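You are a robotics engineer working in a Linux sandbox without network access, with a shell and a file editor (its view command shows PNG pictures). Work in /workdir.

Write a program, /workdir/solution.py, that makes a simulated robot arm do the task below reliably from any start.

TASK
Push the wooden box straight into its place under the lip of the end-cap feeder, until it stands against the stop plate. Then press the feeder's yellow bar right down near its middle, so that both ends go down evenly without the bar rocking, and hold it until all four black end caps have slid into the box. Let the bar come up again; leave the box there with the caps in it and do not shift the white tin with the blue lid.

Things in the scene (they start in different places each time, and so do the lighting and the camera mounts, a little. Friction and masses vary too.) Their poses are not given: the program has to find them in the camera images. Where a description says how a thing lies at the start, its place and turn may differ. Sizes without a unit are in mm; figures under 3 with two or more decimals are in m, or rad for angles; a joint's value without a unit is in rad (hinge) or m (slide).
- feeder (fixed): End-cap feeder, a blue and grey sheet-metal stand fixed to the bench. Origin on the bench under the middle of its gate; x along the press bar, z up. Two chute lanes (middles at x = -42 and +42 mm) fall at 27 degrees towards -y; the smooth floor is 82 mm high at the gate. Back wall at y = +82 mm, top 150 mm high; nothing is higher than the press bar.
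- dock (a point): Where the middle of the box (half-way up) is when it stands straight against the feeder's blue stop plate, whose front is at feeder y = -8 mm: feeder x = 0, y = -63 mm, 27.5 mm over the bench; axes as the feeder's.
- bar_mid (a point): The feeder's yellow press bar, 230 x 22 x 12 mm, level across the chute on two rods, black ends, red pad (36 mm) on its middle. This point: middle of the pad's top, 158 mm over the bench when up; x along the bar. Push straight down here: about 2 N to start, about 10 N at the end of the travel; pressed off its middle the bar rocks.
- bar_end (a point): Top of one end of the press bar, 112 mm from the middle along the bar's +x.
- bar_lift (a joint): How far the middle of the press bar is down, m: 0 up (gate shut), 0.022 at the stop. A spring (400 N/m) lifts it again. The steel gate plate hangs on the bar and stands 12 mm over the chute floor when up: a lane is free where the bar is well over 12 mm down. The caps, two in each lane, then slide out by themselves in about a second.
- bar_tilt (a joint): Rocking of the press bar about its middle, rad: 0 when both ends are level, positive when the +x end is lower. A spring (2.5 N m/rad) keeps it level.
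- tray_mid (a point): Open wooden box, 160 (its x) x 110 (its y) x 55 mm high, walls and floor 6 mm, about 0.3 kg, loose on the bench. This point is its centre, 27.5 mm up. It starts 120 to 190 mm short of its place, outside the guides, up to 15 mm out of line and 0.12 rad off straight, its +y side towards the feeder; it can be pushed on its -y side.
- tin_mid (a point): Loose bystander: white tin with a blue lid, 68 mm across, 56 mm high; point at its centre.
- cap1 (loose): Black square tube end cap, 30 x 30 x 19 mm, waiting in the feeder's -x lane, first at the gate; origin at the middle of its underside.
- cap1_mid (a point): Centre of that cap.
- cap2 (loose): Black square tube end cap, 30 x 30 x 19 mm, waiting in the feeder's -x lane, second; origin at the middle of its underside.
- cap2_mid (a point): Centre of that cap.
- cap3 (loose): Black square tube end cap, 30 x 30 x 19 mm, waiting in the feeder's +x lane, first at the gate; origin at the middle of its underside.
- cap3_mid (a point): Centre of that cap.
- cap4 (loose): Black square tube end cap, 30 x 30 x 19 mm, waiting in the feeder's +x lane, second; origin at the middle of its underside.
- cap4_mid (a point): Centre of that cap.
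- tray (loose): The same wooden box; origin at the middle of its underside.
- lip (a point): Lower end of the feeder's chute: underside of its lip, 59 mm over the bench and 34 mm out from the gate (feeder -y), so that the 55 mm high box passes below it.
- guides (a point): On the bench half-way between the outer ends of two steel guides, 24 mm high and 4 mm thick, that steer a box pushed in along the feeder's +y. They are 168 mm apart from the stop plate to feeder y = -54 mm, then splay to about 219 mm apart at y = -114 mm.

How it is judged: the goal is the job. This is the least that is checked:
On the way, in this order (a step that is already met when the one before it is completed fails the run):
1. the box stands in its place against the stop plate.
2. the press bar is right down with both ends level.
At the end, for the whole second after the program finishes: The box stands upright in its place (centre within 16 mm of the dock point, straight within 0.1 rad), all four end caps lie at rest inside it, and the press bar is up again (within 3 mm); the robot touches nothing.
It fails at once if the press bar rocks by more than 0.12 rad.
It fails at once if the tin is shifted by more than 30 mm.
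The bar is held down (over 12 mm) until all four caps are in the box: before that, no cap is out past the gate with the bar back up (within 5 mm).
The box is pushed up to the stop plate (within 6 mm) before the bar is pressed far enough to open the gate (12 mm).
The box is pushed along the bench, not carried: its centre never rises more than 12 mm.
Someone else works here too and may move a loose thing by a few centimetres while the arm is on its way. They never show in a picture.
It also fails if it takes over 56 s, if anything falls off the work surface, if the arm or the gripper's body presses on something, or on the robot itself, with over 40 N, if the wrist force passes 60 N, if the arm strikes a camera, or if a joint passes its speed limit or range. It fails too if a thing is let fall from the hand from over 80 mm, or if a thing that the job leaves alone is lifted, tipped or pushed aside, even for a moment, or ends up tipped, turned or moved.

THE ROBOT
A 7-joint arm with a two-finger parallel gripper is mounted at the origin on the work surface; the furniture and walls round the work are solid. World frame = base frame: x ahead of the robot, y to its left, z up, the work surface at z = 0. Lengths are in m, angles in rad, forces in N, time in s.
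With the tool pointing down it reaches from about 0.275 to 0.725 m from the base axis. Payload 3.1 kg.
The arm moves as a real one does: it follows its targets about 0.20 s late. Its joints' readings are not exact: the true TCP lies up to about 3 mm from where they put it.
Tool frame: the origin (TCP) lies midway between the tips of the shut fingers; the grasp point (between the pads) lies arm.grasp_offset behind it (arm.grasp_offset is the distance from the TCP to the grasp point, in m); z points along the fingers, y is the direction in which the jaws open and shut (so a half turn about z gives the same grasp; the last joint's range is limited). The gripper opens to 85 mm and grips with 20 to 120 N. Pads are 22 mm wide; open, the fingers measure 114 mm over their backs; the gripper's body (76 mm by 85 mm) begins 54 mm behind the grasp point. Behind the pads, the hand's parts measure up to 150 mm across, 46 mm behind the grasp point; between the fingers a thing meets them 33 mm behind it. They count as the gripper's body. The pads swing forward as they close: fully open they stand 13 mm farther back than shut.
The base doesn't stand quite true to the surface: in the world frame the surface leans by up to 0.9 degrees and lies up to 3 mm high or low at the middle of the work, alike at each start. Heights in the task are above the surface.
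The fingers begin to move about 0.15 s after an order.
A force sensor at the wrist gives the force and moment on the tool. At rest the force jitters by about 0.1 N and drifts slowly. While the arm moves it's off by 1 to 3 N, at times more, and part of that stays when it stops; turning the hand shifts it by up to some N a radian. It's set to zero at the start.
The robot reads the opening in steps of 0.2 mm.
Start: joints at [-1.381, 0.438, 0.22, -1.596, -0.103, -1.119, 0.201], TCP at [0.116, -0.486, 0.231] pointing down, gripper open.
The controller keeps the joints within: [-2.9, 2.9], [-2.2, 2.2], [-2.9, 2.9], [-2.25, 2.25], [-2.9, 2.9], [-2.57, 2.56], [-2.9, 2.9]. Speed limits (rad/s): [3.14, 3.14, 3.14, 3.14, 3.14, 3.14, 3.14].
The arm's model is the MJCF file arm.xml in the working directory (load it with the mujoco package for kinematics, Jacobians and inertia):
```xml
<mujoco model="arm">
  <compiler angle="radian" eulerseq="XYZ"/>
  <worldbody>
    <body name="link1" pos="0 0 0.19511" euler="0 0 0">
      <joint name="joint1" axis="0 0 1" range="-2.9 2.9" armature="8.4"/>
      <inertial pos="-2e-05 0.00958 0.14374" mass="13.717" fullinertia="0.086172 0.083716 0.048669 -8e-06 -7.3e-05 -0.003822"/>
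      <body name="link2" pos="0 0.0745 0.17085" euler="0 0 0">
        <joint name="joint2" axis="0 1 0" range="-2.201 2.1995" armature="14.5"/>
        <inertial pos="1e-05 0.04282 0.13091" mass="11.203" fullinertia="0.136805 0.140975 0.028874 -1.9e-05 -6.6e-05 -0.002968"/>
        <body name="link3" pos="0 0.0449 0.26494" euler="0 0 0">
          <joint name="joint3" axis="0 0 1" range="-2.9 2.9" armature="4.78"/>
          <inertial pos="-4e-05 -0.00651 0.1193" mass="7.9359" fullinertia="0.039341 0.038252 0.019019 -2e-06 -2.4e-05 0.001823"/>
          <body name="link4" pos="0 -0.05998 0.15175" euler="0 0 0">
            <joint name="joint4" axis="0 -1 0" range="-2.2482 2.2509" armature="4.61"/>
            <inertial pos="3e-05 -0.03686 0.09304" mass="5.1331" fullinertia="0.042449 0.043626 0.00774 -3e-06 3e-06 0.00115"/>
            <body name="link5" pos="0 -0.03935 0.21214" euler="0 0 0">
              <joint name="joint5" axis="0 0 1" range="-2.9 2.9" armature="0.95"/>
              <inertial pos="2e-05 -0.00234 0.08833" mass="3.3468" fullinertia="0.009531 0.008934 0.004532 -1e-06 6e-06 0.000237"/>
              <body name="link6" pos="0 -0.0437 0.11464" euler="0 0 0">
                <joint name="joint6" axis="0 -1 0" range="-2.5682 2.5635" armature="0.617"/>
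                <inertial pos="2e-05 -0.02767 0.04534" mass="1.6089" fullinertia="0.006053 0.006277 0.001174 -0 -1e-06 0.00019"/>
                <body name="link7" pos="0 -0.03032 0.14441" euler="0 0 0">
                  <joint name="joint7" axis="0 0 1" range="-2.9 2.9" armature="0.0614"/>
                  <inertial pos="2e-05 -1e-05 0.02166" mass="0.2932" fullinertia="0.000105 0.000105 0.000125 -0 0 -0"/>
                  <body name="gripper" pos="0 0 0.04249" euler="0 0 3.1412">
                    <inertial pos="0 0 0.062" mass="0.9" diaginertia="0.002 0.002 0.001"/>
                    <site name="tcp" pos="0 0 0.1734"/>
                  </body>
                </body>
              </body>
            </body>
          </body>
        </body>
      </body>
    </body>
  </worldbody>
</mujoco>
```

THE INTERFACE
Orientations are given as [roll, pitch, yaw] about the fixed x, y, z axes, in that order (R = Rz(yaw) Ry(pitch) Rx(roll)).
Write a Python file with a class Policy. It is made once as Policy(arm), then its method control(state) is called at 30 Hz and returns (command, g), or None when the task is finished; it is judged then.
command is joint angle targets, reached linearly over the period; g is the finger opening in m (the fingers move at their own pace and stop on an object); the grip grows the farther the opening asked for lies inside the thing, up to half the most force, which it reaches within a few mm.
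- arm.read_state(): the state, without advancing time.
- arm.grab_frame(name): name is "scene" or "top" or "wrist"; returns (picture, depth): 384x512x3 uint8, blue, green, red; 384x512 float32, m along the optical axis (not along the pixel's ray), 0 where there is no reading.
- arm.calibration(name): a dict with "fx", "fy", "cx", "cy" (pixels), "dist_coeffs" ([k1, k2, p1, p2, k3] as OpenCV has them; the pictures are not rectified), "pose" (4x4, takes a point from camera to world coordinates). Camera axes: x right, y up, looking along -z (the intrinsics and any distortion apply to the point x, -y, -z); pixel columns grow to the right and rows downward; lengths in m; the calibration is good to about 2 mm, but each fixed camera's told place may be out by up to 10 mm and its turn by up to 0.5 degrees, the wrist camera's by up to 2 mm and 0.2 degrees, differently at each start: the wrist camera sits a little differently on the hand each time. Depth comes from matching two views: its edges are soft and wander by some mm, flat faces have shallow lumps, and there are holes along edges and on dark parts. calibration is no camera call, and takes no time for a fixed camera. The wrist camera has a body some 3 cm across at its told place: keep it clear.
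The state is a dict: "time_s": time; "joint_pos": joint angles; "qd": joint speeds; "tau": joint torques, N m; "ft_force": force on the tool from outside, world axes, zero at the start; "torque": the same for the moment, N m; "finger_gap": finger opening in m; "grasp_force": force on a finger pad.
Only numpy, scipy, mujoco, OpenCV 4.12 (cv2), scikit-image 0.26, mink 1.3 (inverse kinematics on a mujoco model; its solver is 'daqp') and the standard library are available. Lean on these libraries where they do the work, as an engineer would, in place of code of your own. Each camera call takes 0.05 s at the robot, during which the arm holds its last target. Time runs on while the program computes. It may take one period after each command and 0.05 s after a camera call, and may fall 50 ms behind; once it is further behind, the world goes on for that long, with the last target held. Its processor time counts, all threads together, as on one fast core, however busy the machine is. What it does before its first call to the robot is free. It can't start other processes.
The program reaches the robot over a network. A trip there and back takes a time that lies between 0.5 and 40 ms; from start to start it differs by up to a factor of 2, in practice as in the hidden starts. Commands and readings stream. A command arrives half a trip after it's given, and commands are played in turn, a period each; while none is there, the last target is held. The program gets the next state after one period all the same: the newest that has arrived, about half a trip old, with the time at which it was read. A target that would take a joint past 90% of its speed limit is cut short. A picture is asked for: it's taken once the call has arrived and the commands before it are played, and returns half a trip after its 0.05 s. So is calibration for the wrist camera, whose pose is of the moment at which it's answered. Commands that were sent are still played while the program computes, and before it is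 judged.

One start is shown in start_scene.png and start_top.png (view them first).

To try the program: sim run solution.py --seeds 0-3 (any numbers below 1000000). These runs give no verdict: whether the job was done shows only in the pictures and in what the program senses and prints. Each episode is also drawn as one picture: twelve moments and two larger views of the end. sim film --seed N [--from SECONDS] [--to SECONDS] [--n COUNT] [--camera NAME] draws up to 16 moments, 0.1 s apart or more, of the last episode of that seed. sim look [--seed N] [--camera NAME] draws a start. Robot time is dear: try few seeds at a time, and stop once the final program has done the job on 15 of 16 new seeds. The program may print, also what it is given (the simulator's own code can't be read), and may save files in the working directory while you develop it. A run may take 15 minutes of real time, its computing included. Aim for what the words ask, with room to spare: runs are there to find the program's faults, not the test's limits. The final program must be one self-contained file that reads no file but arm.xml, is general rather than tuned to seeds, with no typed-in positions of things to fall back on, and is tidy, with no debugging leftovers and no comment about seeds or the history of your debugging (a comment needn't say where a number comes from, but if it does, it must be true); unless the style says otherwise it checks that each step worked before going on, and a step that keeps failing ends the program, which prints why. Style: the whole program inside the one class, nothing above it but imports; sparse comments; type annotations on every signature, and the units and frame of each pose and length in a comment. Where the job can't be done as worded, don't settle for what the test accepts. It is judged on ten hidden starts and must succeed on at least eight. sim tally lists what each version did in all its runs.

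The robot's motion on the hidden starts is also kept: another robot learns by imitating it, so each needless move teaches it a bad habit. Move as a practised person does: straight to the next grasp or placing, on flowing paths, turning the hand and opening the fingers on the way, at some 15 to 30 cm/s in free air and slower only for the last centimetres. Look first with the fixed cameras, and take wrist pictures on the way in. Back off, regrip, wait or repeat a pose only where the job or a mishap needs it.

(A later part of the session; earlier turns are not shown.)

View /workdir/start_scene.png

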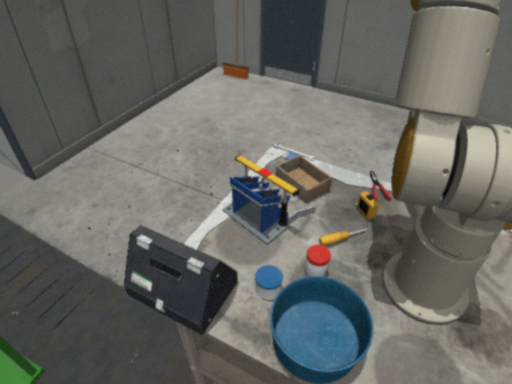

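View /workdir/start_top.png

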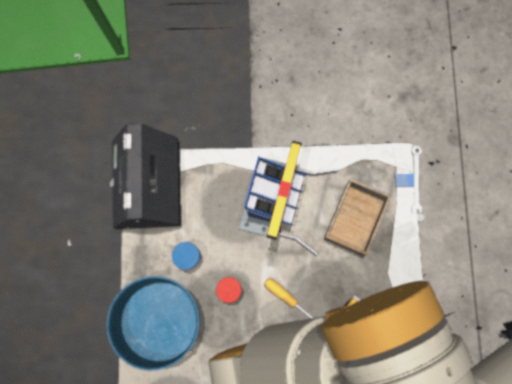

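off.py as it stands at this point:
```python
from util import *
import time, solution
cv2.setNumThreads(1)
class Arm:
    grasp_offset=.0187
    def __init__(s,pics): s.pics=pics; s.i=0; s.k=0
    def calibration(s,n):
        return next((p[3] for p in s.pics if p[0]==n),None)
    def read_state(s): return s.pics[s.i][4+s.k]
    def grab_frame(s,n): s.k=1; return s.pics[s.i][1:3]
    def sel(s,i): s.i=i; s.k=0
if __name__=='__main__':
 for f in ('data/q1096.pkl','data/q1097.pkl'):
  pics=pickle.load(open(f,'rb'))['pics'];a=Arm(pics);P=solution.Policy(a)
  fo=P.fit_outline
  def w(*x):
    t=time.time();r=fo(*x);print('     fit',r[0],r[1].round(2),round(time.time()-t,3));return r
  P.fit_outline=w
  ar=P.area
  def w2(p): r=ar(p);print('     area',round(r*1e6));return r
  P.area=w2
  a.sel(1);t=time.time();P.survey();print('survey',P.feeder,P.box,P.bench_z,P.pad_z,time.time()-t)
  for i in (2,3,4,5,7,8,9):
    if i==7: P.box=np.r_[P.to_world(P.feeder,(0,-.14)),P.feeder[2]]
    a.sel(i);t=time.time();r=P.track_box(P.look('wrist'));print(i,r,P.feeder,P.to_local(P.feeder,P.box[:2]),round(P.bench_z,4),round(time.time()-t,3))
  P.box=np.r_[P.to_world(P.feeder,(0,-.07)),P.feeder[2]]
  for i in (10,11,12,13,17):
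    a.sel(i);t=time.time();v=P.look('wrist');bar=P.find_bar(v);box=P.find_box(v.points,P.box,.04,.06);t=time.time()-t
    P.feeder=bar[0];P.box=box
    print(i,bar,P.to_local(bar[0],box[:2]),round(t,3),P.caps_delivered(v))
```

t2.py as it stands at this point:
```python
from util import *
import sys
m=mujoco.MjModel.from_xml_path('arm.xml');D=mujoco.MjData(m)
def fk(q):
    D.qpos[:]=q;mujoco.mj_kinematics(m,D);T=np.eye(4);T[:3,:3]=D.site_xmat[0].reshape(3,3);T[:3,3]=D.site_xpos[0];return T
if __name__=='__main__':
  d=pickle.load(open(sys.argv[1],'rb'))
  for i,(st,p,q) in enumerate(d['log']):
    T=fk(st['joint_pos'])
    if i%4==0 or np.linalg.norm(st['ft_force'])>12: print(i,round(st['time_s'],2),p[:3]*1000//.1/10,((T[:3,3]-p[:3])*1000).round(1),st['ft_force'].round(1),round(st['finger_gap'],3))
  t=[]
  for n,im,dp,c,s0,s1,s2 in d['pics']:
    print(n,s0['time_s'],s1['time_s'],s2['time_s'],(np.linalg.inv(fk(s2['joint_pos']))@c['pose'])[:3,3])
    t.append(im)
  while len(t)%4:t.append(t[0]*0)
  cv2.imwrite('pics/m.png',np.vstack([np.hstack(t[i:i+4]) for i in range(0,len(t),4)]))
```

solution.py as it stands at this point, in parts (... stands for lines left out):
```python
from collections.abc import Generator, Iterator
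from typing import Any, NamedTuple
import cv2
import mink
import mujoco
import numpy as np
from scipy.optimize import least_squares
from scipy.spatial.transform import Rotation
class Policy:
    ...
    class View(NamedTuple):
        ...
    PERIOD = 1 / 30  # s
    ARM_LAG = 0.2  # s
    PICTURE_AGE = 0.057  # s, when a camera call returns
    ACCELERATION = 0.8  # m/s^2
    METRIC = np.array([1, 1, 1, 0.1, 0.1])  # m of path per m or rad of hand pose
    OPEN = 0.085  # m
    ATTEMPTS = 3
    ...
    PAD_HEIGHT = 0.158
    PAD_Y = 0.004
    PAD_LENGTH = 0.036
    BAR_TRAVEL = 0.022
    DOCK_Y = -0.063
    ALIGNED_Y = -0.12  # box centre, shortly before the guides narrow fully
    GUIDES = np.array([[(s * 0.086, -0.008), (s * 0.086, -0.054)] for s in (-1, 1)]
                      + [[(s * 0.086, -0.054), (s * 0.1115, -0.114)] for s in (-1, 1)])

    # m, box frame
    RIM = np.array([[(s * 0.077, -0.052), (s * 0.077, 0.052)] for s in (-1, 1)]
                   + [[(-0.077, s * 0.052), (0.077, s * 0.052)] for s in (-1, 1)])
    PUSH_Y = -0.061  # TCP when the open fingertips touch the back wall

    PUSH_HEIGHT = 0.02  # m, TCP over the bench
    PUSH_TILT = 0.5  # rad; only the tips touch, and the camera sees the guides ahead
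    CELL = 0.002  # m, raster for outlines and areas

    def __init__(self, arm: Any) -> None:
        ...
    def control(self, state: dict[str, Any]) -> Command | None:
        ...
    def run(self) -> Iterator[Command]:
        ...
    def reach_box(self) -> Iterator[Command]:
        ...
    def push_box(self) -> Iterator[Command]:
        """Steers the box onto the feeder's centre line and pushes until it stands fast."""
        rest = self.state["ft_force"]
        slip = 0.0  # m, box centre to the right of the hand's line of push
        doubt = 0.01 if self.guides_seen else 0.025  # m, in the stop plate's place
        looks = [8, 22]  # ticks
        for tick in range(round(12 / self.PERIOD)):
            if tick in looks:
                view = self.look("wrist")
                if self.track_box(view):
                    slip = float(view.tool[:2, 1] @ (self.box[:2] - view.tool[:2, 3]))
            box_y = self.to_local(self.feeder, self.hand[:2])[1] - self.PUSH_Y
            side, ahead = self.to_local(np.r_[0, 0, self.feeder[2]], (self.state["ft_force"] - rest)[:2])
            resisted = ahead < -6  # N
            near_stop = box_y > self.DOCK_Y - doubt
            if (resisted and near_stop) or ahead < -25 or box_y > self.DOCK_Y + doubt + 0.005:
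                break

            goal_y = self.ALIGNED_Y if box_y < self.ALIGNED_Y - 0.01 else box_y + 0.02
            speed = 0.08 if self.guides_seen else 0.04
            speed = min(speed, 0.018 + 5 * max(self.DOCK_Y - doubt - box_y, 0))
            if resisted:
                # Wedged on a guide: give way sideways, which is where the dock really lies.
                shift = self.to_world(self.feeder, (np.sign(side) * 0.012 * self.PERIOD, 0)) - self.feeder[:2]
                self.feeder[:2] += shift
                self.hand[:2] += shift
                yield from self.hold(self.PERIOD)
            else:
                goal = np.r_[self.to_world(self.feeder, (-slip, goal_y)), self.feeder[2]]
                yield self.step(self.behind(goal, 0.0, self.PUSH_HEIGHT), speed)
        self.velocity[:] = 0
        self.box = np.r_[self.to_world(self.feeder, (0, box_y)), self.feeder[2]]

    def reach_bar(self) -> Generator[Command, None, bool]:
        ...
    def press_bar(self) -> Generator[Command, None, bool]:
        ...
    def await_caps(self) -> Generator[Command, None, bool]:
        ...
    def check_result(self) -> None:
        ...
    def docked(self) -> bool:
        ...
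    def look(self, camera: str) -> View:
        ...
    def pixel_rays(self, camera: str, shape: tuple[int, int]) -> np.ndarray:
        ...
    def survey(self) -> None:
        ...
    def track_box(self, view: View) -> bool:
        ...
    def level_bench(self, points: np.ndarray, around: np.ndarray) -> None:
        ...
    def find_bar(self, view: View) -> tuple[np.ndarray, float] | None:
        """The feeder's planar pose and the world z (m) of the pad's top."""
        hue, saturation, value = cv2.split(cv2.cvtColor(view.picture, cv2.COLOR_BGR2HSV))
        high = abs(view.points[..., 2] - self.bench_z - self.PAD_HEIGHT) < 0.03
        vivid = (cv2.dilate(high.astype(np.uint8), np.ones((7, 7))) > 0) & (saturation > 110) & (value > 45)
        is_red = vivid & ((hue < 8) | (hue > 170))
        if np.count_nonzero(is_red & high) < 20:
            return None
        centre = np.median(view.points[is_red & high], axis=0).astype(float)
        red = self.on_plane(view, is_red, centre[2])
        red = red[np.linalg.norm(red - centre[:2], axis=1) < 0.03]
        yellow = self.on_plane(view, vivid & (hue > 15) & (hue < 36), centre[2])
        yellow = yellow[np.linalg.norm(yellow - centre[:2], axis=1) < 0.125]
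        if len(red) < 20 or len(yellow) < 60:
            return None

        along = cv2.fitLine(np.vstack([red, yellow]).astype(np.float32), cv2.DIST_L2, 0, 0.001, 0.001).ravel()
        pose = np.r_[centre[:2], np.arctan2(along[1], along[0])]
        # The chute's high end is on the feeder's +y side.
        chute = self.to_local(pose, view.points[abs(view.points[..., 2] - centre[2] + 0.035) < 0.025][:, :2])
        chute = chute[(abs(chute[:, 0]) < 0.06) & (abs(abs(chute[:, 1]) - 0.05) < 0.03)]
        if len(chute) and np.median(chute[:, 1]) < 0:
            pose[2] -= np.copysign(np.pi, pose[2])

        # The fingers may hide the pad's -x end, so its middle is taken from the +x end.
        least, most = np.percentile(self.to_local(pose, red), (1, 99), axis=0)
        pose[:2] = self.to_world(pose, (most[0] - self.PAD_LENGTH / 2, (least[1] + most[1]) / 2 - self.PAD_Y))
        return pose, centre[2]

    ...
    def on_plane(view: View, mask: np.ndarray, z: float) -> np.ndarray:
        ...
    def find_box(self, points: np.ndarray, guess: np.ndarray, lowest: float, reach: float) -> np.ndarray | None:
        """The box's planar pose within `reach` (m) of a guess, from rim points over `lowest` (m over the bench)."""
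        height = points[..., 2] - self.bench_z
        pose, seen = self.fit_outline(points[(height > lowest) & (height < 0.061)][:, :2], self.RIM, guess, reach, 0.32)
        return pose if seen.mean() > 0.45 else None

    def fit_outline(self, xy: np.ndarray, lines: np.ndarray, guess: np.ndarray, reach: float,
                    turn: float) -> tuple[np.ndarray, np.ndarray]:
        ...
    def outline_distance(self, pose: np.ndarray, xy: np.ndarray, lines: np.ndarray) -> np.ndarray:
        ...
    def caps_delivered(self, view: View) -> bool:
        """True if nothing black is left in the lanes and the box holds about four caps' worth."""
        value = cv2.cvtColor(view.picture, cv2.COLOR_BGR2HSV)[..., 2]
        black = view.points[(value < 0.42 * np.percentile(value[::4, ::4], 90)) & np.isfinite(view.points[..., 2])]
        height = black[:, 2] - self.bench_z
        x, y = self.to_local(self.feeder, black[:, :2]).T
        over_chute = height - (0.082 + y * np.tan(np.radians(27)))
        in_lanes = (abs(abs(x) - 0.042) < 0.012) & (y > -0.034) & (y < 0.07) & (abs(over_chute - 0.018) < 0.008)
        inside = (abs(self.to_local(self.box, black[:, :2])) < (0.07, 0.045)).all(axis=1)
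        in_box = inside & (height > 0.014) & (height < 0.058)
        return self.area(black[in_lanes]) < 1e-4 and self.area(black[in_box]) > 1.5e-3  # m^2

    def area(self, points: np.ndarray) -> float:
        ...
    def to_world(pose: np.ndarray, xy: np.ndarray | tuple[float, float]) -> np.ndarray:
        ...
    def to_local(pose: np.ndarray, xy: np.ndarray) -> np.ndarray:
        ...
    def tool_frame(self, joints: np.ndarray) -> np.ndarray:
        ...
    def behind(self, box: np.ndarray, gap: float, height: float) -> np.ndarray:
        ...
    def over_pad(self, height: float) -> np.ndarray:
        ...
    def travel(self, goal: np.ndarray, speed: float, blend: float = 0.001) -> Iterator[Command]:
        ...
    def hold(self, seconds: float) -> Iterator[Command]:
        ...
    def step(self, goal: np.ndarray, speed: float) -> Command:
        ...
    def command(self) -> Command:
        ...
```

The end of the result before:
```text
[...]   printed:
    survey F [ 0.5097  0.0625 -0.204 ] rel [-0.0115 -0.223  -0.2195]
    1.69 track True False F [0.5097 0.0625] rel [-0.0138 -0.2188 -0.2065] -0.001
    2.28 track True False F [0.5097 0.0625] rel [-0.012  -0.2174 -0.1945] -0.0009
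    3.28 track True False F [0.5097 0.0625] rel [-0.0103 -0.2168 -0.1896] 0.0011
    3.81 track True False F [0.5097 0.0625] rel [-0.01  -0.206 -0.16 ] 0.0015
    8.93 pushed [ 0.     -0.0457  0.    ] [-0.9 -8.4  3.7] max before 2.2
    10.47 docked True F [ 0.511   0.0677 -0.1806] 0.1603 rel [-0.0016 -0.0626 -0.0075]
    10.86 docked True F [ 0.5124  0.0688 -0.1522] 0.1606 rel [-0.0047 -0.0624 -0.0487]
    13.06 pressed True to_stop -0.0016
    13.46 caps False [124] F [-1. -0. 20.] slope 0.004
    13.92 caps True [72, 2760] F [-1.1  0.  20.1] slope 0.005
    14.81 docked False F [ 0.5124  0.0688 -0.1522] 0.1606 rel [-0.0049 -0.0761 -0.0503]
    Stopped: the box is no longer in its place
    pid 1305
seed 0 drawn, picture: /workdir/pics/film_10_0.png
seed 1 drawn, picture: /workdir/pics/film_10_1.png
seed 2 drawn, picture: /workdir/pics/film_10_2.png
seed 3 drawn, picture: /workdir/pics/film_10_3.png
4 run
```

```bash
cd /workdir; cat > t6.py <<'E'
from off import *
import sys
def load(pid):
    d=pickle.load(open(f'data/r{pid}.pkl','rb'));pics=d['pics'];a=Arm(pics);st=a.read_state;a.read_state=lambda:d['s0'];P=solution.Policy(a);a.read_state=st
    a.sel(0);P.survey();return d,a,P
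if __name__=='__main__':
  t=[]
  for pid in (1303,1305):
    d,a,P=load(pid);n=len(d['pics'])
    for i in (1,2,4,6,7,n-1):
        t.append(d['pics'][i][1])
  a.sel(6);v=P.look('wrist');op=P.on_plane;im=v.picture.copy()
  def w(v,m,z): im[m]=(255,0,255);return op(v,m,z)
  P.on_plane=w;print(P.find_bar(v));t[-3]=im
  cv2.imwrite('pics/m.png',np.vstack([np.hstack(t[i:i+3]) for i in range(0,12,3)]))
E
python t6.py
```

View /workdir/pics/m.png

```text
(array([ 0.5124,  0.0688, -0.1522]), np.float64(0.16057834029197693))
```

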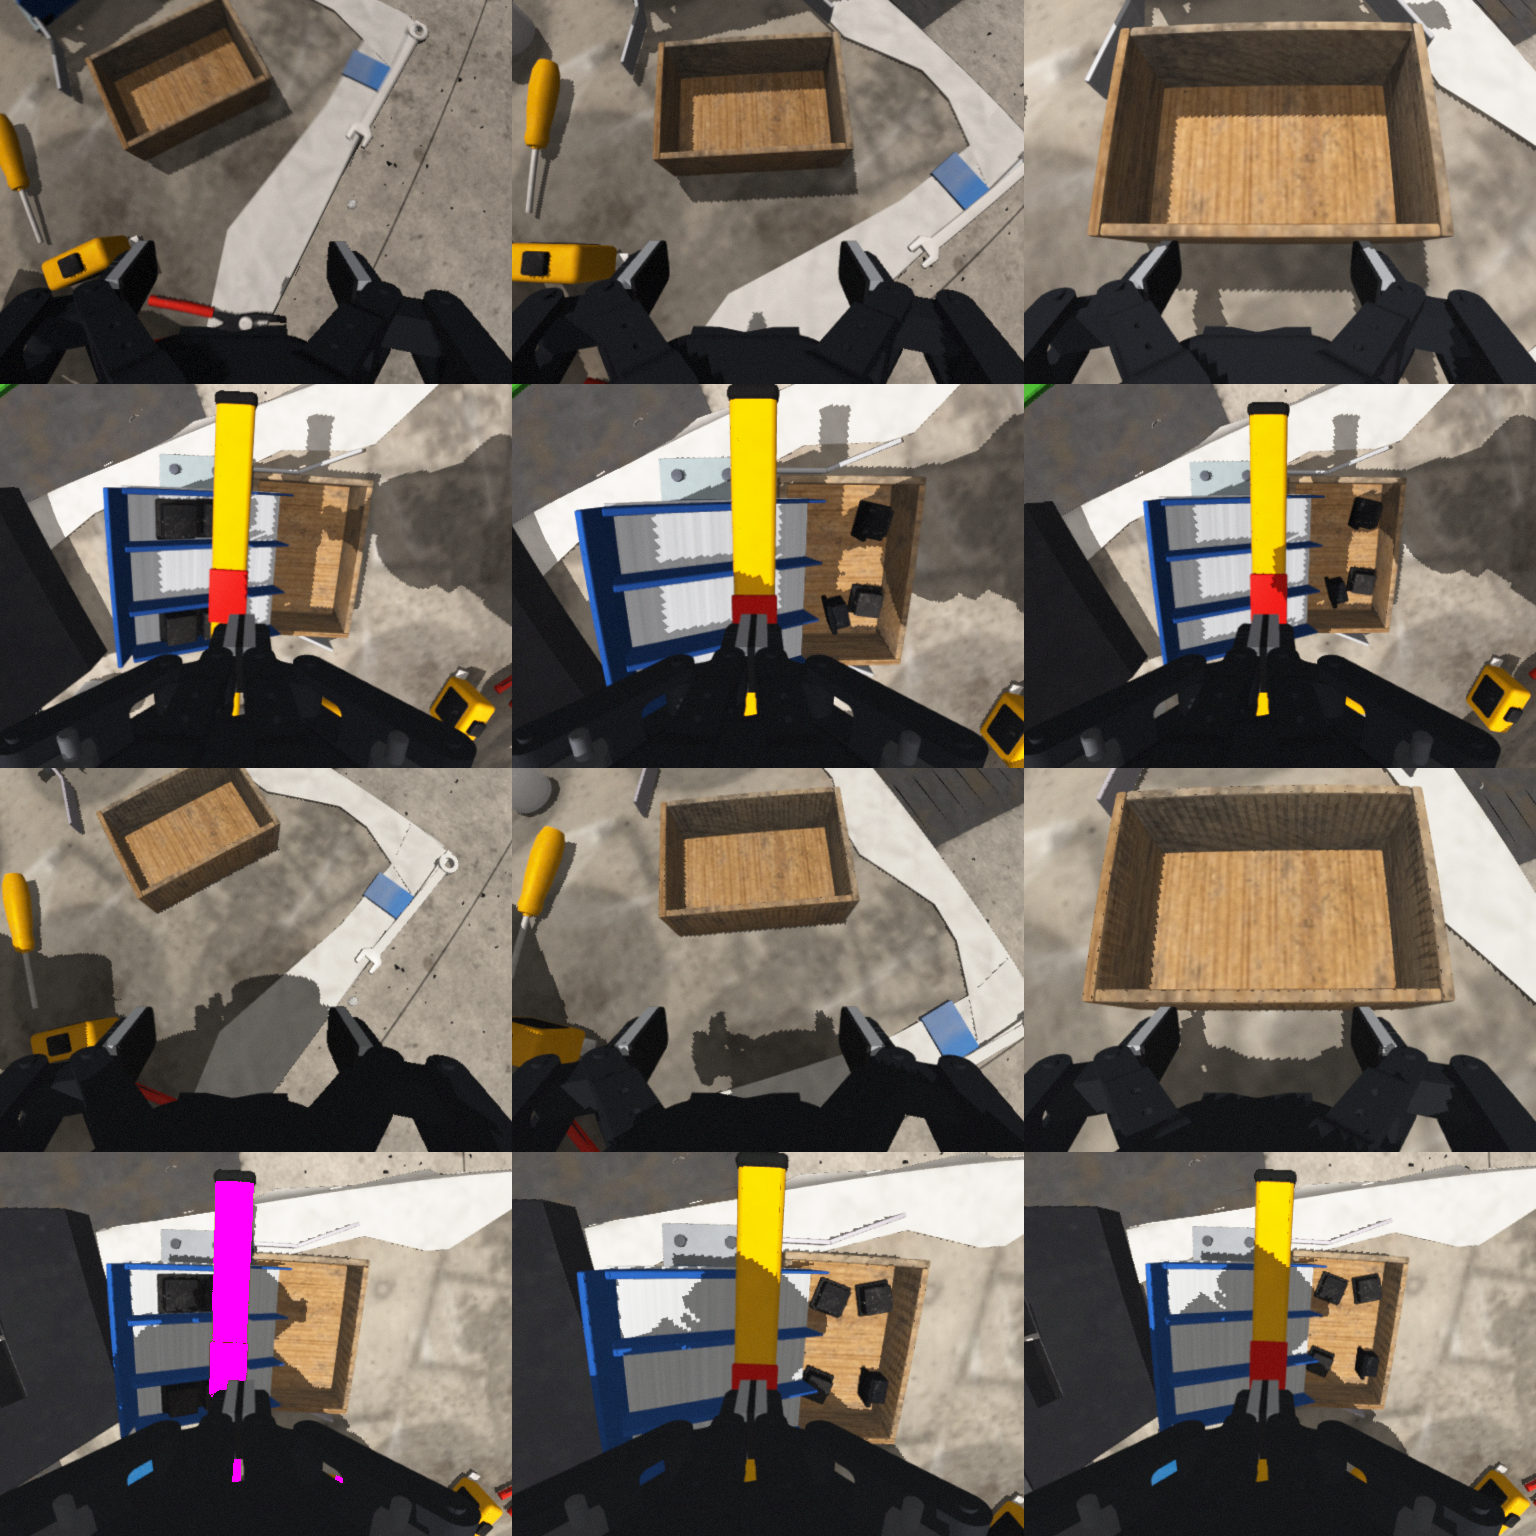

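```bash
cd /workdir; cat > t7.py <<'E'
from t6 import *
from scipy.spatial import cKDTree
from t2 import fk
H=np.array([(x,s*y,z) for s in(-1,1) for z,y,w in [(-.013,.05,.011),(-.02,.057,.012),(-.035,.06,.018),(-.05,.068,.019),(-.065,.075,.019),(-.085,.07,.019),(-.1,.06,.019)] for x in(-w,0,w)])
allp=[];tile=[]
for pid in sys.argv[1:]:
    d,a,P=load(pid);F=P.feeder.copy();B=P.box.copy();pts=[]
    for i in (1,2):
        a.sel(i);v=P.look('wrist');p=v.points.reshape(-1,3);p=p[(p[:,2]>.008)&(p[:,2]<.085)]
        T=(p-v.tool[:3,3])@v.tool[:3,:3];p=p[T[:,2]>.01]
        L=P.to_local(B,p[:,:2]);p=p[(abs(L)>(.115,.085)).any(1)&(P.to_local(F,p[:,:2])[:,1]<-.14)];pts.append(p)
    allp.append(np.vstack(pts))
    tile.append(np.array([H@T[:3,:3].T+T[:3,3] for T in (fk(l[0]['joint_pos']) for l in d['log'][:160])]))
    print(pid,F,B)
A=np.vstack(allp);tape=A[(A[:,2]>.045)&(np.linalg.norm(A[:,:2]-[.27,-.23],axis=1)<.07)];print('tape',tape.min(0),tape.max(0))
tr=cKDTree(tape)
im=np.full((900,900,3),255,np.uint8);uv=lambda p:np.c_[(-p[:,1])*1500,(.65-p[:,0])*1500].astype(int).clip(0,899)
A=A[np.argsort(A[:,2])];q=uv(A);im[q[:,1],q[:,0]]=cv2.applyColorMap((A[:,2]/.085*255).astype(np.uint8)[:,None],cv2.COLORMAP_TURBO)[:,0]
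for t in tile:
    t=t.reshape(-1,3);print('min dist to tape',tr.query(t)[0].min());q=uv(t[t[:,2]<.085]);im[q[:,1],q[:,0]]=0
cv2.imwrite('pics/m.png',im)
E
python t7.py 1301 1300 1303 1305; for s in $(seq 10 29); do sim look --seed $s --camera top >/dev/null; done; ls pics | head -40
```

View /workdir/pics/m.png

```text
1301 [ 0.4653 -0.0676 -0.4379] [ 0.3931 -0.2424 -0.5404]
1300 [ 0.5061  0.0911 -0.1367] [ 0.4852 -0.0968 -0.2456]
1303 [ 0.5061  0.0031 -0.404 ] [ 0.4322 -0.1832 -0.6116]
1305 [ 0.5097  0.0625 -0.204 ] [ 0.4533 -0.1536 -0.4236]
tape [ 0.2012 -0.2958  0.045 ] [ 0.3327 -0.1869  0.0849]
min dist to tape 0.0012588008054726931
min dist to tape 0.053593418423777295
min dist to tape 0.0012921357307320953
min dist to tape 0.010785730754311752
film_10_0.png
film_10_1.png
film_10_2.png
film_10_3.png
film_6_0.png
film_6_1.png
look_1.png
look_10.png
look_11.png
look_12.png
look_13.png
look_14.png
look_15.png
look_16.png
look_17.png
look_18.png
look_19.png
look_2.png
look_20.png
look_21.png
look_22.png
look_23.png
look_24.png
look_25.png
look_26.png
look_3.png
look_4.png
look_5.png
look_6.png
look_7.png
look_8.png
look_9.png
m.png
m6.png
m7.png
w.png
```

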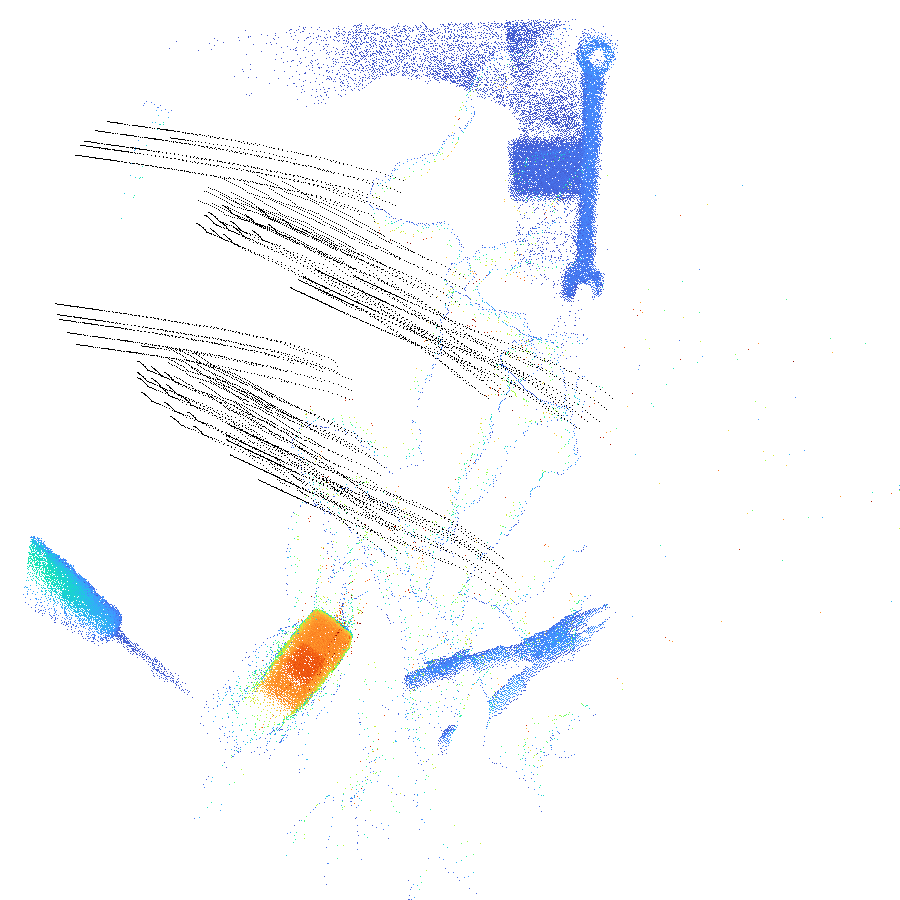

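```bash
cd /workdir; python -c "
import cv2,numpy as np
ims=[cv2.resize(cv2.imread(f'pics/look_{i}.png')[100:340,150:450],None,fx=1.3,fy=1.3) for i in range(7,27)]
cv2.imwrite('pics/m.png',np.vstack([np.hstack(ims[i:i+5]) for i in range(0,20,5)]))"
```

View /workdir/pics/m.png

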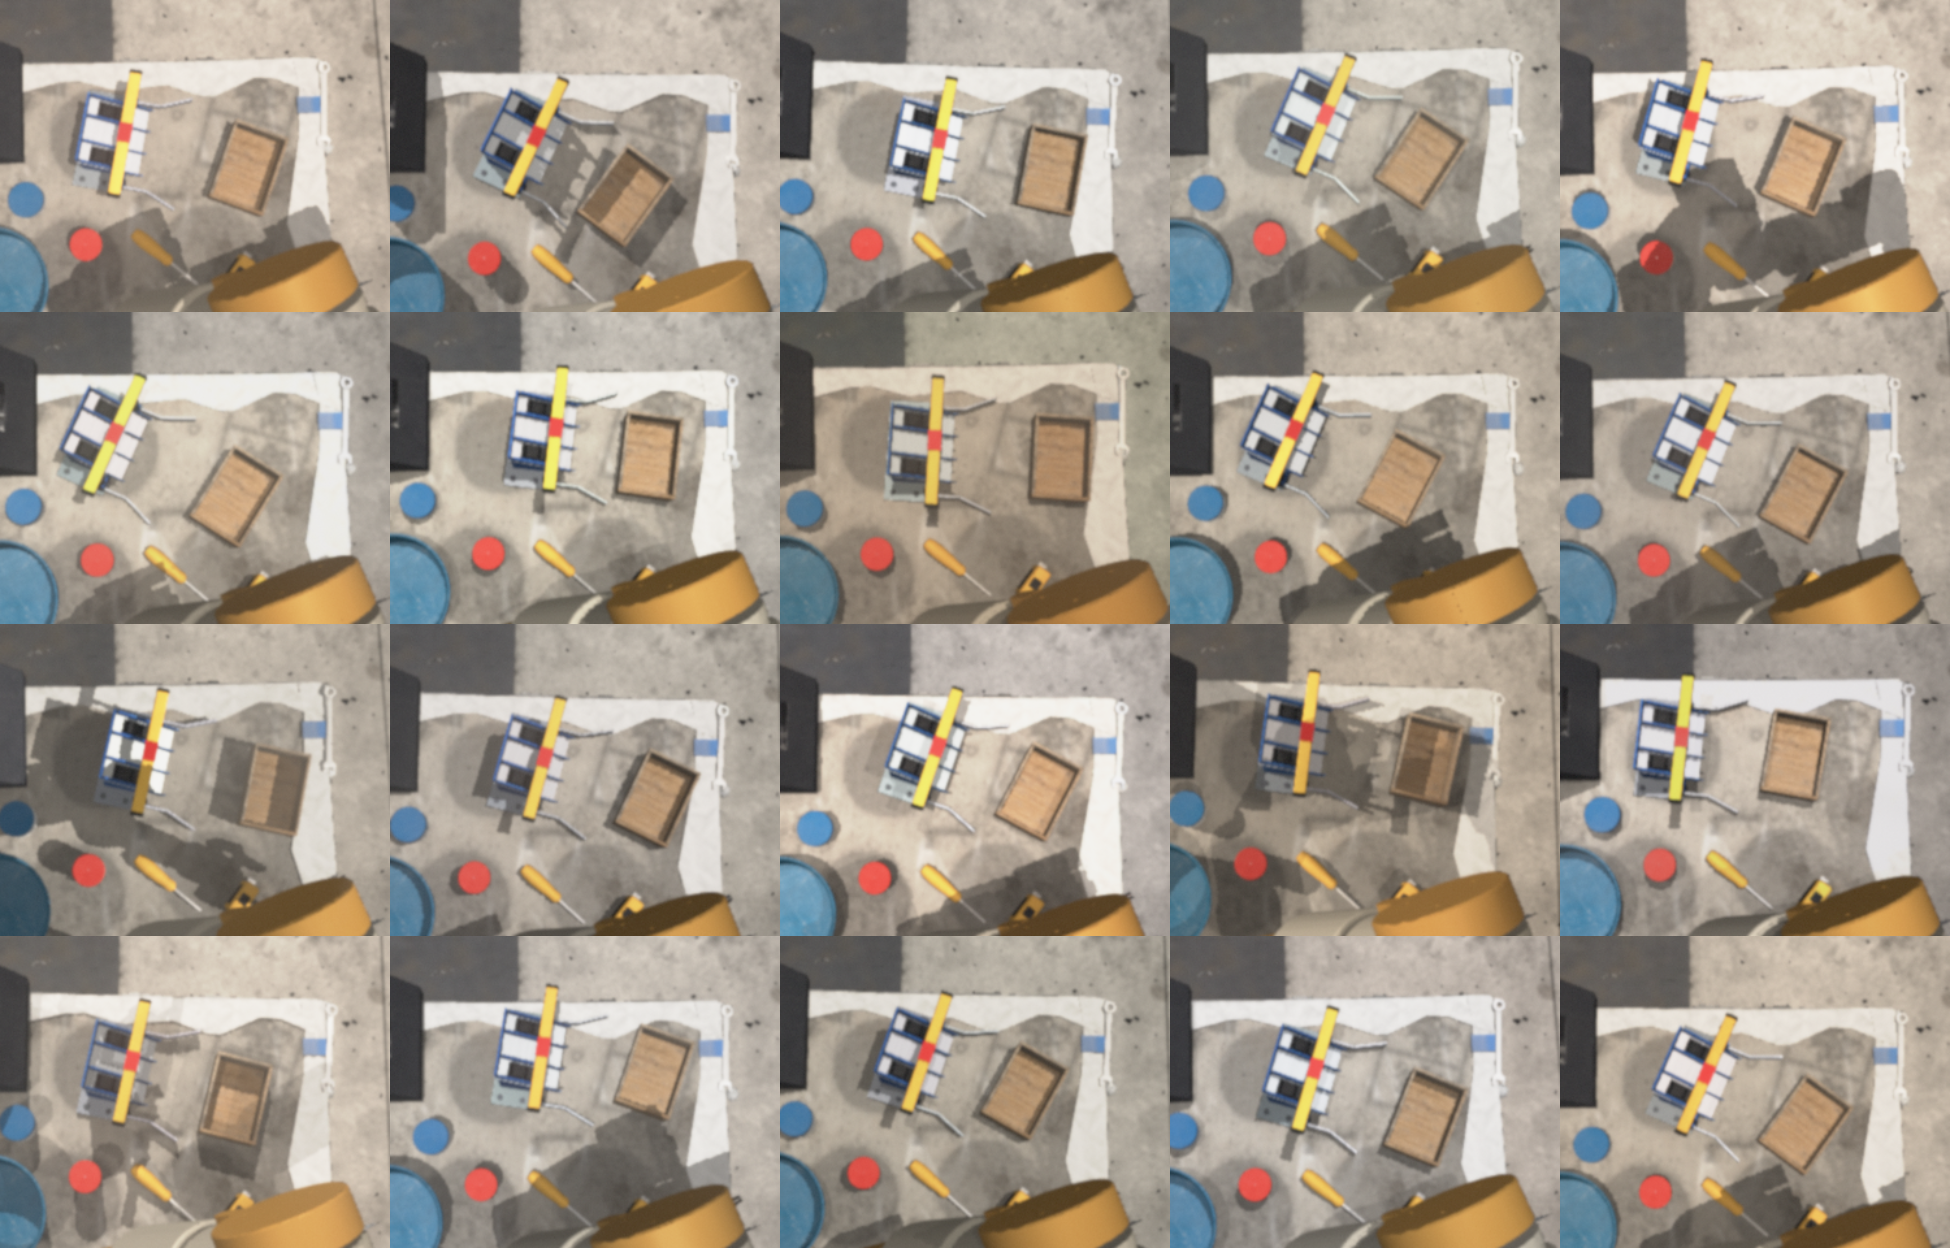

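```bash
cd /workdir; cat > ed.py <<'E'
s=open('solution.py').read()
def R(a,b,n=1):
    global s
    assert s.count(a)==n,(a,s.count(a)); s=s.replace(a,b)
def W(): open('solution.py','w').write(s)
E
python - <<'E'
import ed; from ed import R,W
R('''        is_red = vivid & ((hue < 8) | (hue > 170))
        if np.count_nonzero(is_red & high) < 20:
            return None
        centre = np.median(view.points[is_red & high], axis=0).astype(float)
        red = self.on_plane(view, is_red, centre[2])
        red = red[np.linalg.norm(red - centre[:2], axis=1) < 0.03]
        yellow = self.on_plane(view, vivid & (hue > 15) & (hue < 36), centre[2])
        yellow = yellow[np.linalg.norm(yellow - centre[:2], axis=1) < 0.125]
        if len(red) < 20 or len(yellow) < 60:
            return None
''','''        is_red = vivid & ((hue < 8) | (hue > 168))
        if np.count_nonzero(is_red & high) < 20:
            return None
        blobs = cv2.connectedComponents((is_red | (vivid & (hue < 48))).astype(np.uint8))[1]
        is_bar = blobs == np.bincount(blobs[is_red & high]).argmax()
        centre = np.median(view.points[is_bar & is_red & high], axis=0).astype(float)
        red = self.on_plane(view, is_bar & is_red, centre[2])
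        red = red[np.linalg.norm(red - centre[:2], axis=1) < 0.03]
        yellow = self.on_plane(view, is_bar & (hue > 15) & (hue < 48), centre[2])
        if len(red) < 20 or len(yellow) < 60:
            return None
''')
R('''        pose, seen = self.fit_outline(points[(height > lowest) & (height < 0.061)][:, :2], self.RIM, guess, reach, 0.32)
''','''        rim = points[(height > lowest) & (height < 0.061)][:, :2]
        x, y = self.to_local(self.feeder, rim).T
        off_chute = (y < -0.06) | ((abs(x) > 0.07) & (y < -0.015))
        pose, seen = self.fit_outline(rim[off_chute], self.RIM, guess, reach, 0.4)
''')
R("(y > -0.034) & (y < 0.07) & (abs(over_chute - 0.018) < 0.008)","(y > -0.034) & (y < 0.07) & (abs(y - self.PAD_Y) > 0.017)\n        in_lanes &= abs(over_chute - 0.018) < 0.008")
R("abs(x) - 0.042) < 0.012","abs(x) - 0.042) < 0.01")
R("s * 0.086","s * 0.085",3);R("s * 0.1115","s * 0.1105");R("PUSH_Y = -0.061","PUSH_Y = -0.06")
R('''        doubt = 0.01 if self.guides_seen else 0.025  # m, in the stop plate's place
        looks = [8, 22]  # ticks
        for tick in range(round(12 / self.PERIOD)):
            if tick in looks:
                view = self.look("wrist")
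                if self.track_box(view):
                    slip = float(view.tool[:2, 1] @ (self.box[:2] - view.tool[:2, 3]))
            box_y = self.to_local(self.feeder, self.hand[:2])[1] - self.PUSH_Y
''','''        next_look = self.to_local(self.feeder, self.box[:2])[1] + 0.012  # m, feeder y of the box
        for _ in range(round(12 / self.PERIOD)):
            box_y = self.to_local(self.feeder, self.hand[:2])[1] - self.PUSH_Y
            if next_look < min(box_y, self.ALIGNED_Y):
                next_look = max(box_y + 0.03, -0.155)
                view = self.look("wrist")
                if self.track_box(view):
                    slip = float(view.tool[:2, 1] @ (self.box[:2] - view.tool[:2, 3]))
            doubt = 0.008 if self.guides_seen else 0.025  # m, in the stop plate's place
''')
R("box_y > self.DOCK_Y + doubt + 0.005","box_y > self.DOCK_Y + doubt + 0.012")
R("speed = 0.08 if self.guides_seen else 0.04","speed = 0.08 if self.guides_seen or box_y < self.ALIGNED_Y else 0.04")
W()
E
cat > t8.py <<'E'
from t6 import *
for pid in sys.argv[1:]:
    d,a,P=load(pid);print(pid,P.feeder);n=len(d['pics'])
    for i in range(1,5): a.sel(i);P.track_box(P.look('wrist'));print('   ',i,P.feeder)
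    P.box=np.r_[P.to_world(P.feeder,(0,-.055)),P.feeder[2]]
    ar=P.area;P.area=lambda p:(print('      area',round(ar(p)*1e6)),ar(p))[1]
    for i in range(5,n):
        a.sel(i);v=P.look('wrist');P.feeder,z=P.find_bar(v);P.box=P.find_box(v.points,P.box,.04,.06)
        print('   ',i,P.feeder,P.to_local(P.feeder,P.box[:2]),round(P.box[2]-P.feeder[2],3),P.caps_delivered(v))
E
python t8.py 1301 1300 1303 1305
python -c "
import cv2,numpy as np
for i in range(7,27):
  h=cv2.cvtColor(cv2.imread(f'pics/look_{i}.png')[130:250,220:310],cv2.COLOR_BGR2HSV).reshape(-1,3).astype(int);h=h[(h[:,1]>110)&(h[:,2]>120)]
  r=h[(h[:,0]<8)|(h[:,0]>168)];y=h[(h[:,0]>12)&(h[:,0]<50)];print(i,len(r),np.median((r[:,0]+90)%180)-90,np.median(r[:,1]),len(y),np.median(y,0))"
```

```text
1301 [ 0.4653 -0.0676 -0.4379]
    1 [ 0.4653 -0.0676 -0.4379]
    2 [ 0.461  -0.0719 -0.4379]
    3 [ 0.4626 -0.0729 -0.4379]
    4 [ 0.4644 -0.0695 -0.4379]
      area 1340
    5 [ 0.4599 -0.0707 -0.415 ] [ 0.0011 -0.0618] -0.004 False
      area 1536
    6 [ 0.4616 -0.0698 -0.4291] [ 0.0014 -0.0618] 0.002 False
      area 24
      area 3564
    7 [ 0.4626 -0.0694 -0.4152] [ 0.     -0.0637] -0.017 True
      area 8
      area 3396
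    8 [ 0.4622 -0.0694 -0.4176] [ 0.0003 -0.0634] -0.012 True
1300 [ 0.5061  0.0911 -0.1367]
    1 [ 0.5061  0.0911 -0.1367]
    2 [ 0.515   0.0769 -0.1367]
    3 [ 0.5152  0.0765 -0.1367]
    4 [ 0.5157  0.078  -0.1367]
      area 1424
    5 [ 0.5143  0.0783 -0.1175] [ 0.0015 -0.0634] -0.008 False
      area 1504
    6 [ 0.5154  0.0782 -0.1224] [ 0.0014 -0.0634] -0.005 False
      area 36
      area 3396
    7 [ 0.516   0.0787 -0.1149] [ 0.0006 -0.0649] -0.014 True
      area 4
      area 3084
    8 [ 0.5159  0.0787 -0.1107] [ 0.0002 -0.0649] -0.017 True
1303 [ 0.5061  0.0033 -0.4039]
    1 [ 0.5061  0.0033 -0.4039]
    2 [ 0.4995 -0.0013 -0.4039]
    3 [ 0.4995 -0.0013 -0.4039]
    4 [ 0.5017 -0.     -0.4039]
      area 1276
    5 [ 0.4973 -0.0016 -0.3918] [ 0.0056 -0.0635] 0.005 False
      area 1512
    6 [ 0.4983 -0.0003 -0.4059] [ 0.005  -0.0632] 0.012 False
      area 28
      area 2868
    7 [ 0.4992 -0.0008 -0.3895] [ 0.0033 -0.0683] -0.002 True
      area 4
      area 2592
    8 [ 0.4987 -0.0007 -0.3875] [ 0.0033 -0.0684] 0.0 True
1305 [ 0.5097  0.0625 -0.204 ]
    1 [ 0.5097  0.0625 -0.204 ]
    2 [ 0.5097  0.0625 -0.204 ]
    3 [ 0.5097  0.0625 -0.204 ]
    4 [ 0.5097  0.0625 -0.204 ]
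      area 1276
    5 [ 0.5109  0.0677 -0.1899] [-0.001 -0.063] -0.001 False
      area 1440
    6 [ 0.5123  0.0689 -0.2061] [-0.0013 -0.0627] 0.004 False
      area 52
      area 3168
    7 [ 0.513   0.0688 -0.1935] [-0.0019 -0.069 ] -0.009 True
      area 24
      area 3052
    8 [ 0.513   0.0688 -0.1931] [-0.0016 -0.0693] -0.012 True
      area 8
      area 2908
    9 [ 0.5127  0.0687 -0.1908] [-0.0021 -0.069 ] -0.012 True
7 124 1.0 156.0 742 [ 26. 131. 247.]
8 142 1.0 178.0 793 [ 24. 151. 240.]
9 124 1.0 158.0 697 [ 28. 138. 242.]
10 133 1.0 148.0 746 [ 25. 140. 240.]
11 142 1.0 169.0 791 [ 26. 141. 246.]
12 128 2.0 146.0 699 [ 30. 129. 236.]
13 129 1.0 167.0 736 [ 29. 136. 242.]
14 145 2.0 161.0 802 [ 23. 149. 230.]
15 132 1.0 175.0 796 [ 25. 144. 245.]
16 127 1.0 163.0 732 [ 24. 147. 239.]
17 120 1.0 179.0 691 [ 20. 151. 212.]
18 135 1.0 160.0 719 [ 24. 144. 237.]
19 133 1.0 162.0 753 [ 27. 141. 243.]
20 135 1.0 181.0 769 [ 21. 155. 227.]
21 126 1.0 150.0 754 [ 29. 144. 227.]
22 144 1.0 162.0 749 [ 24. 142. 241.]
23 134 1.0 162.0 727 [ 24. 144. 243.]
24 142 1.0 176.0 736 [ 23. 155. 236.]
25 136 1.0 163.0 776 [ 26. 145. 242.]
26 134 1.0 174.0 743 [ 22. 156. 240.]
```

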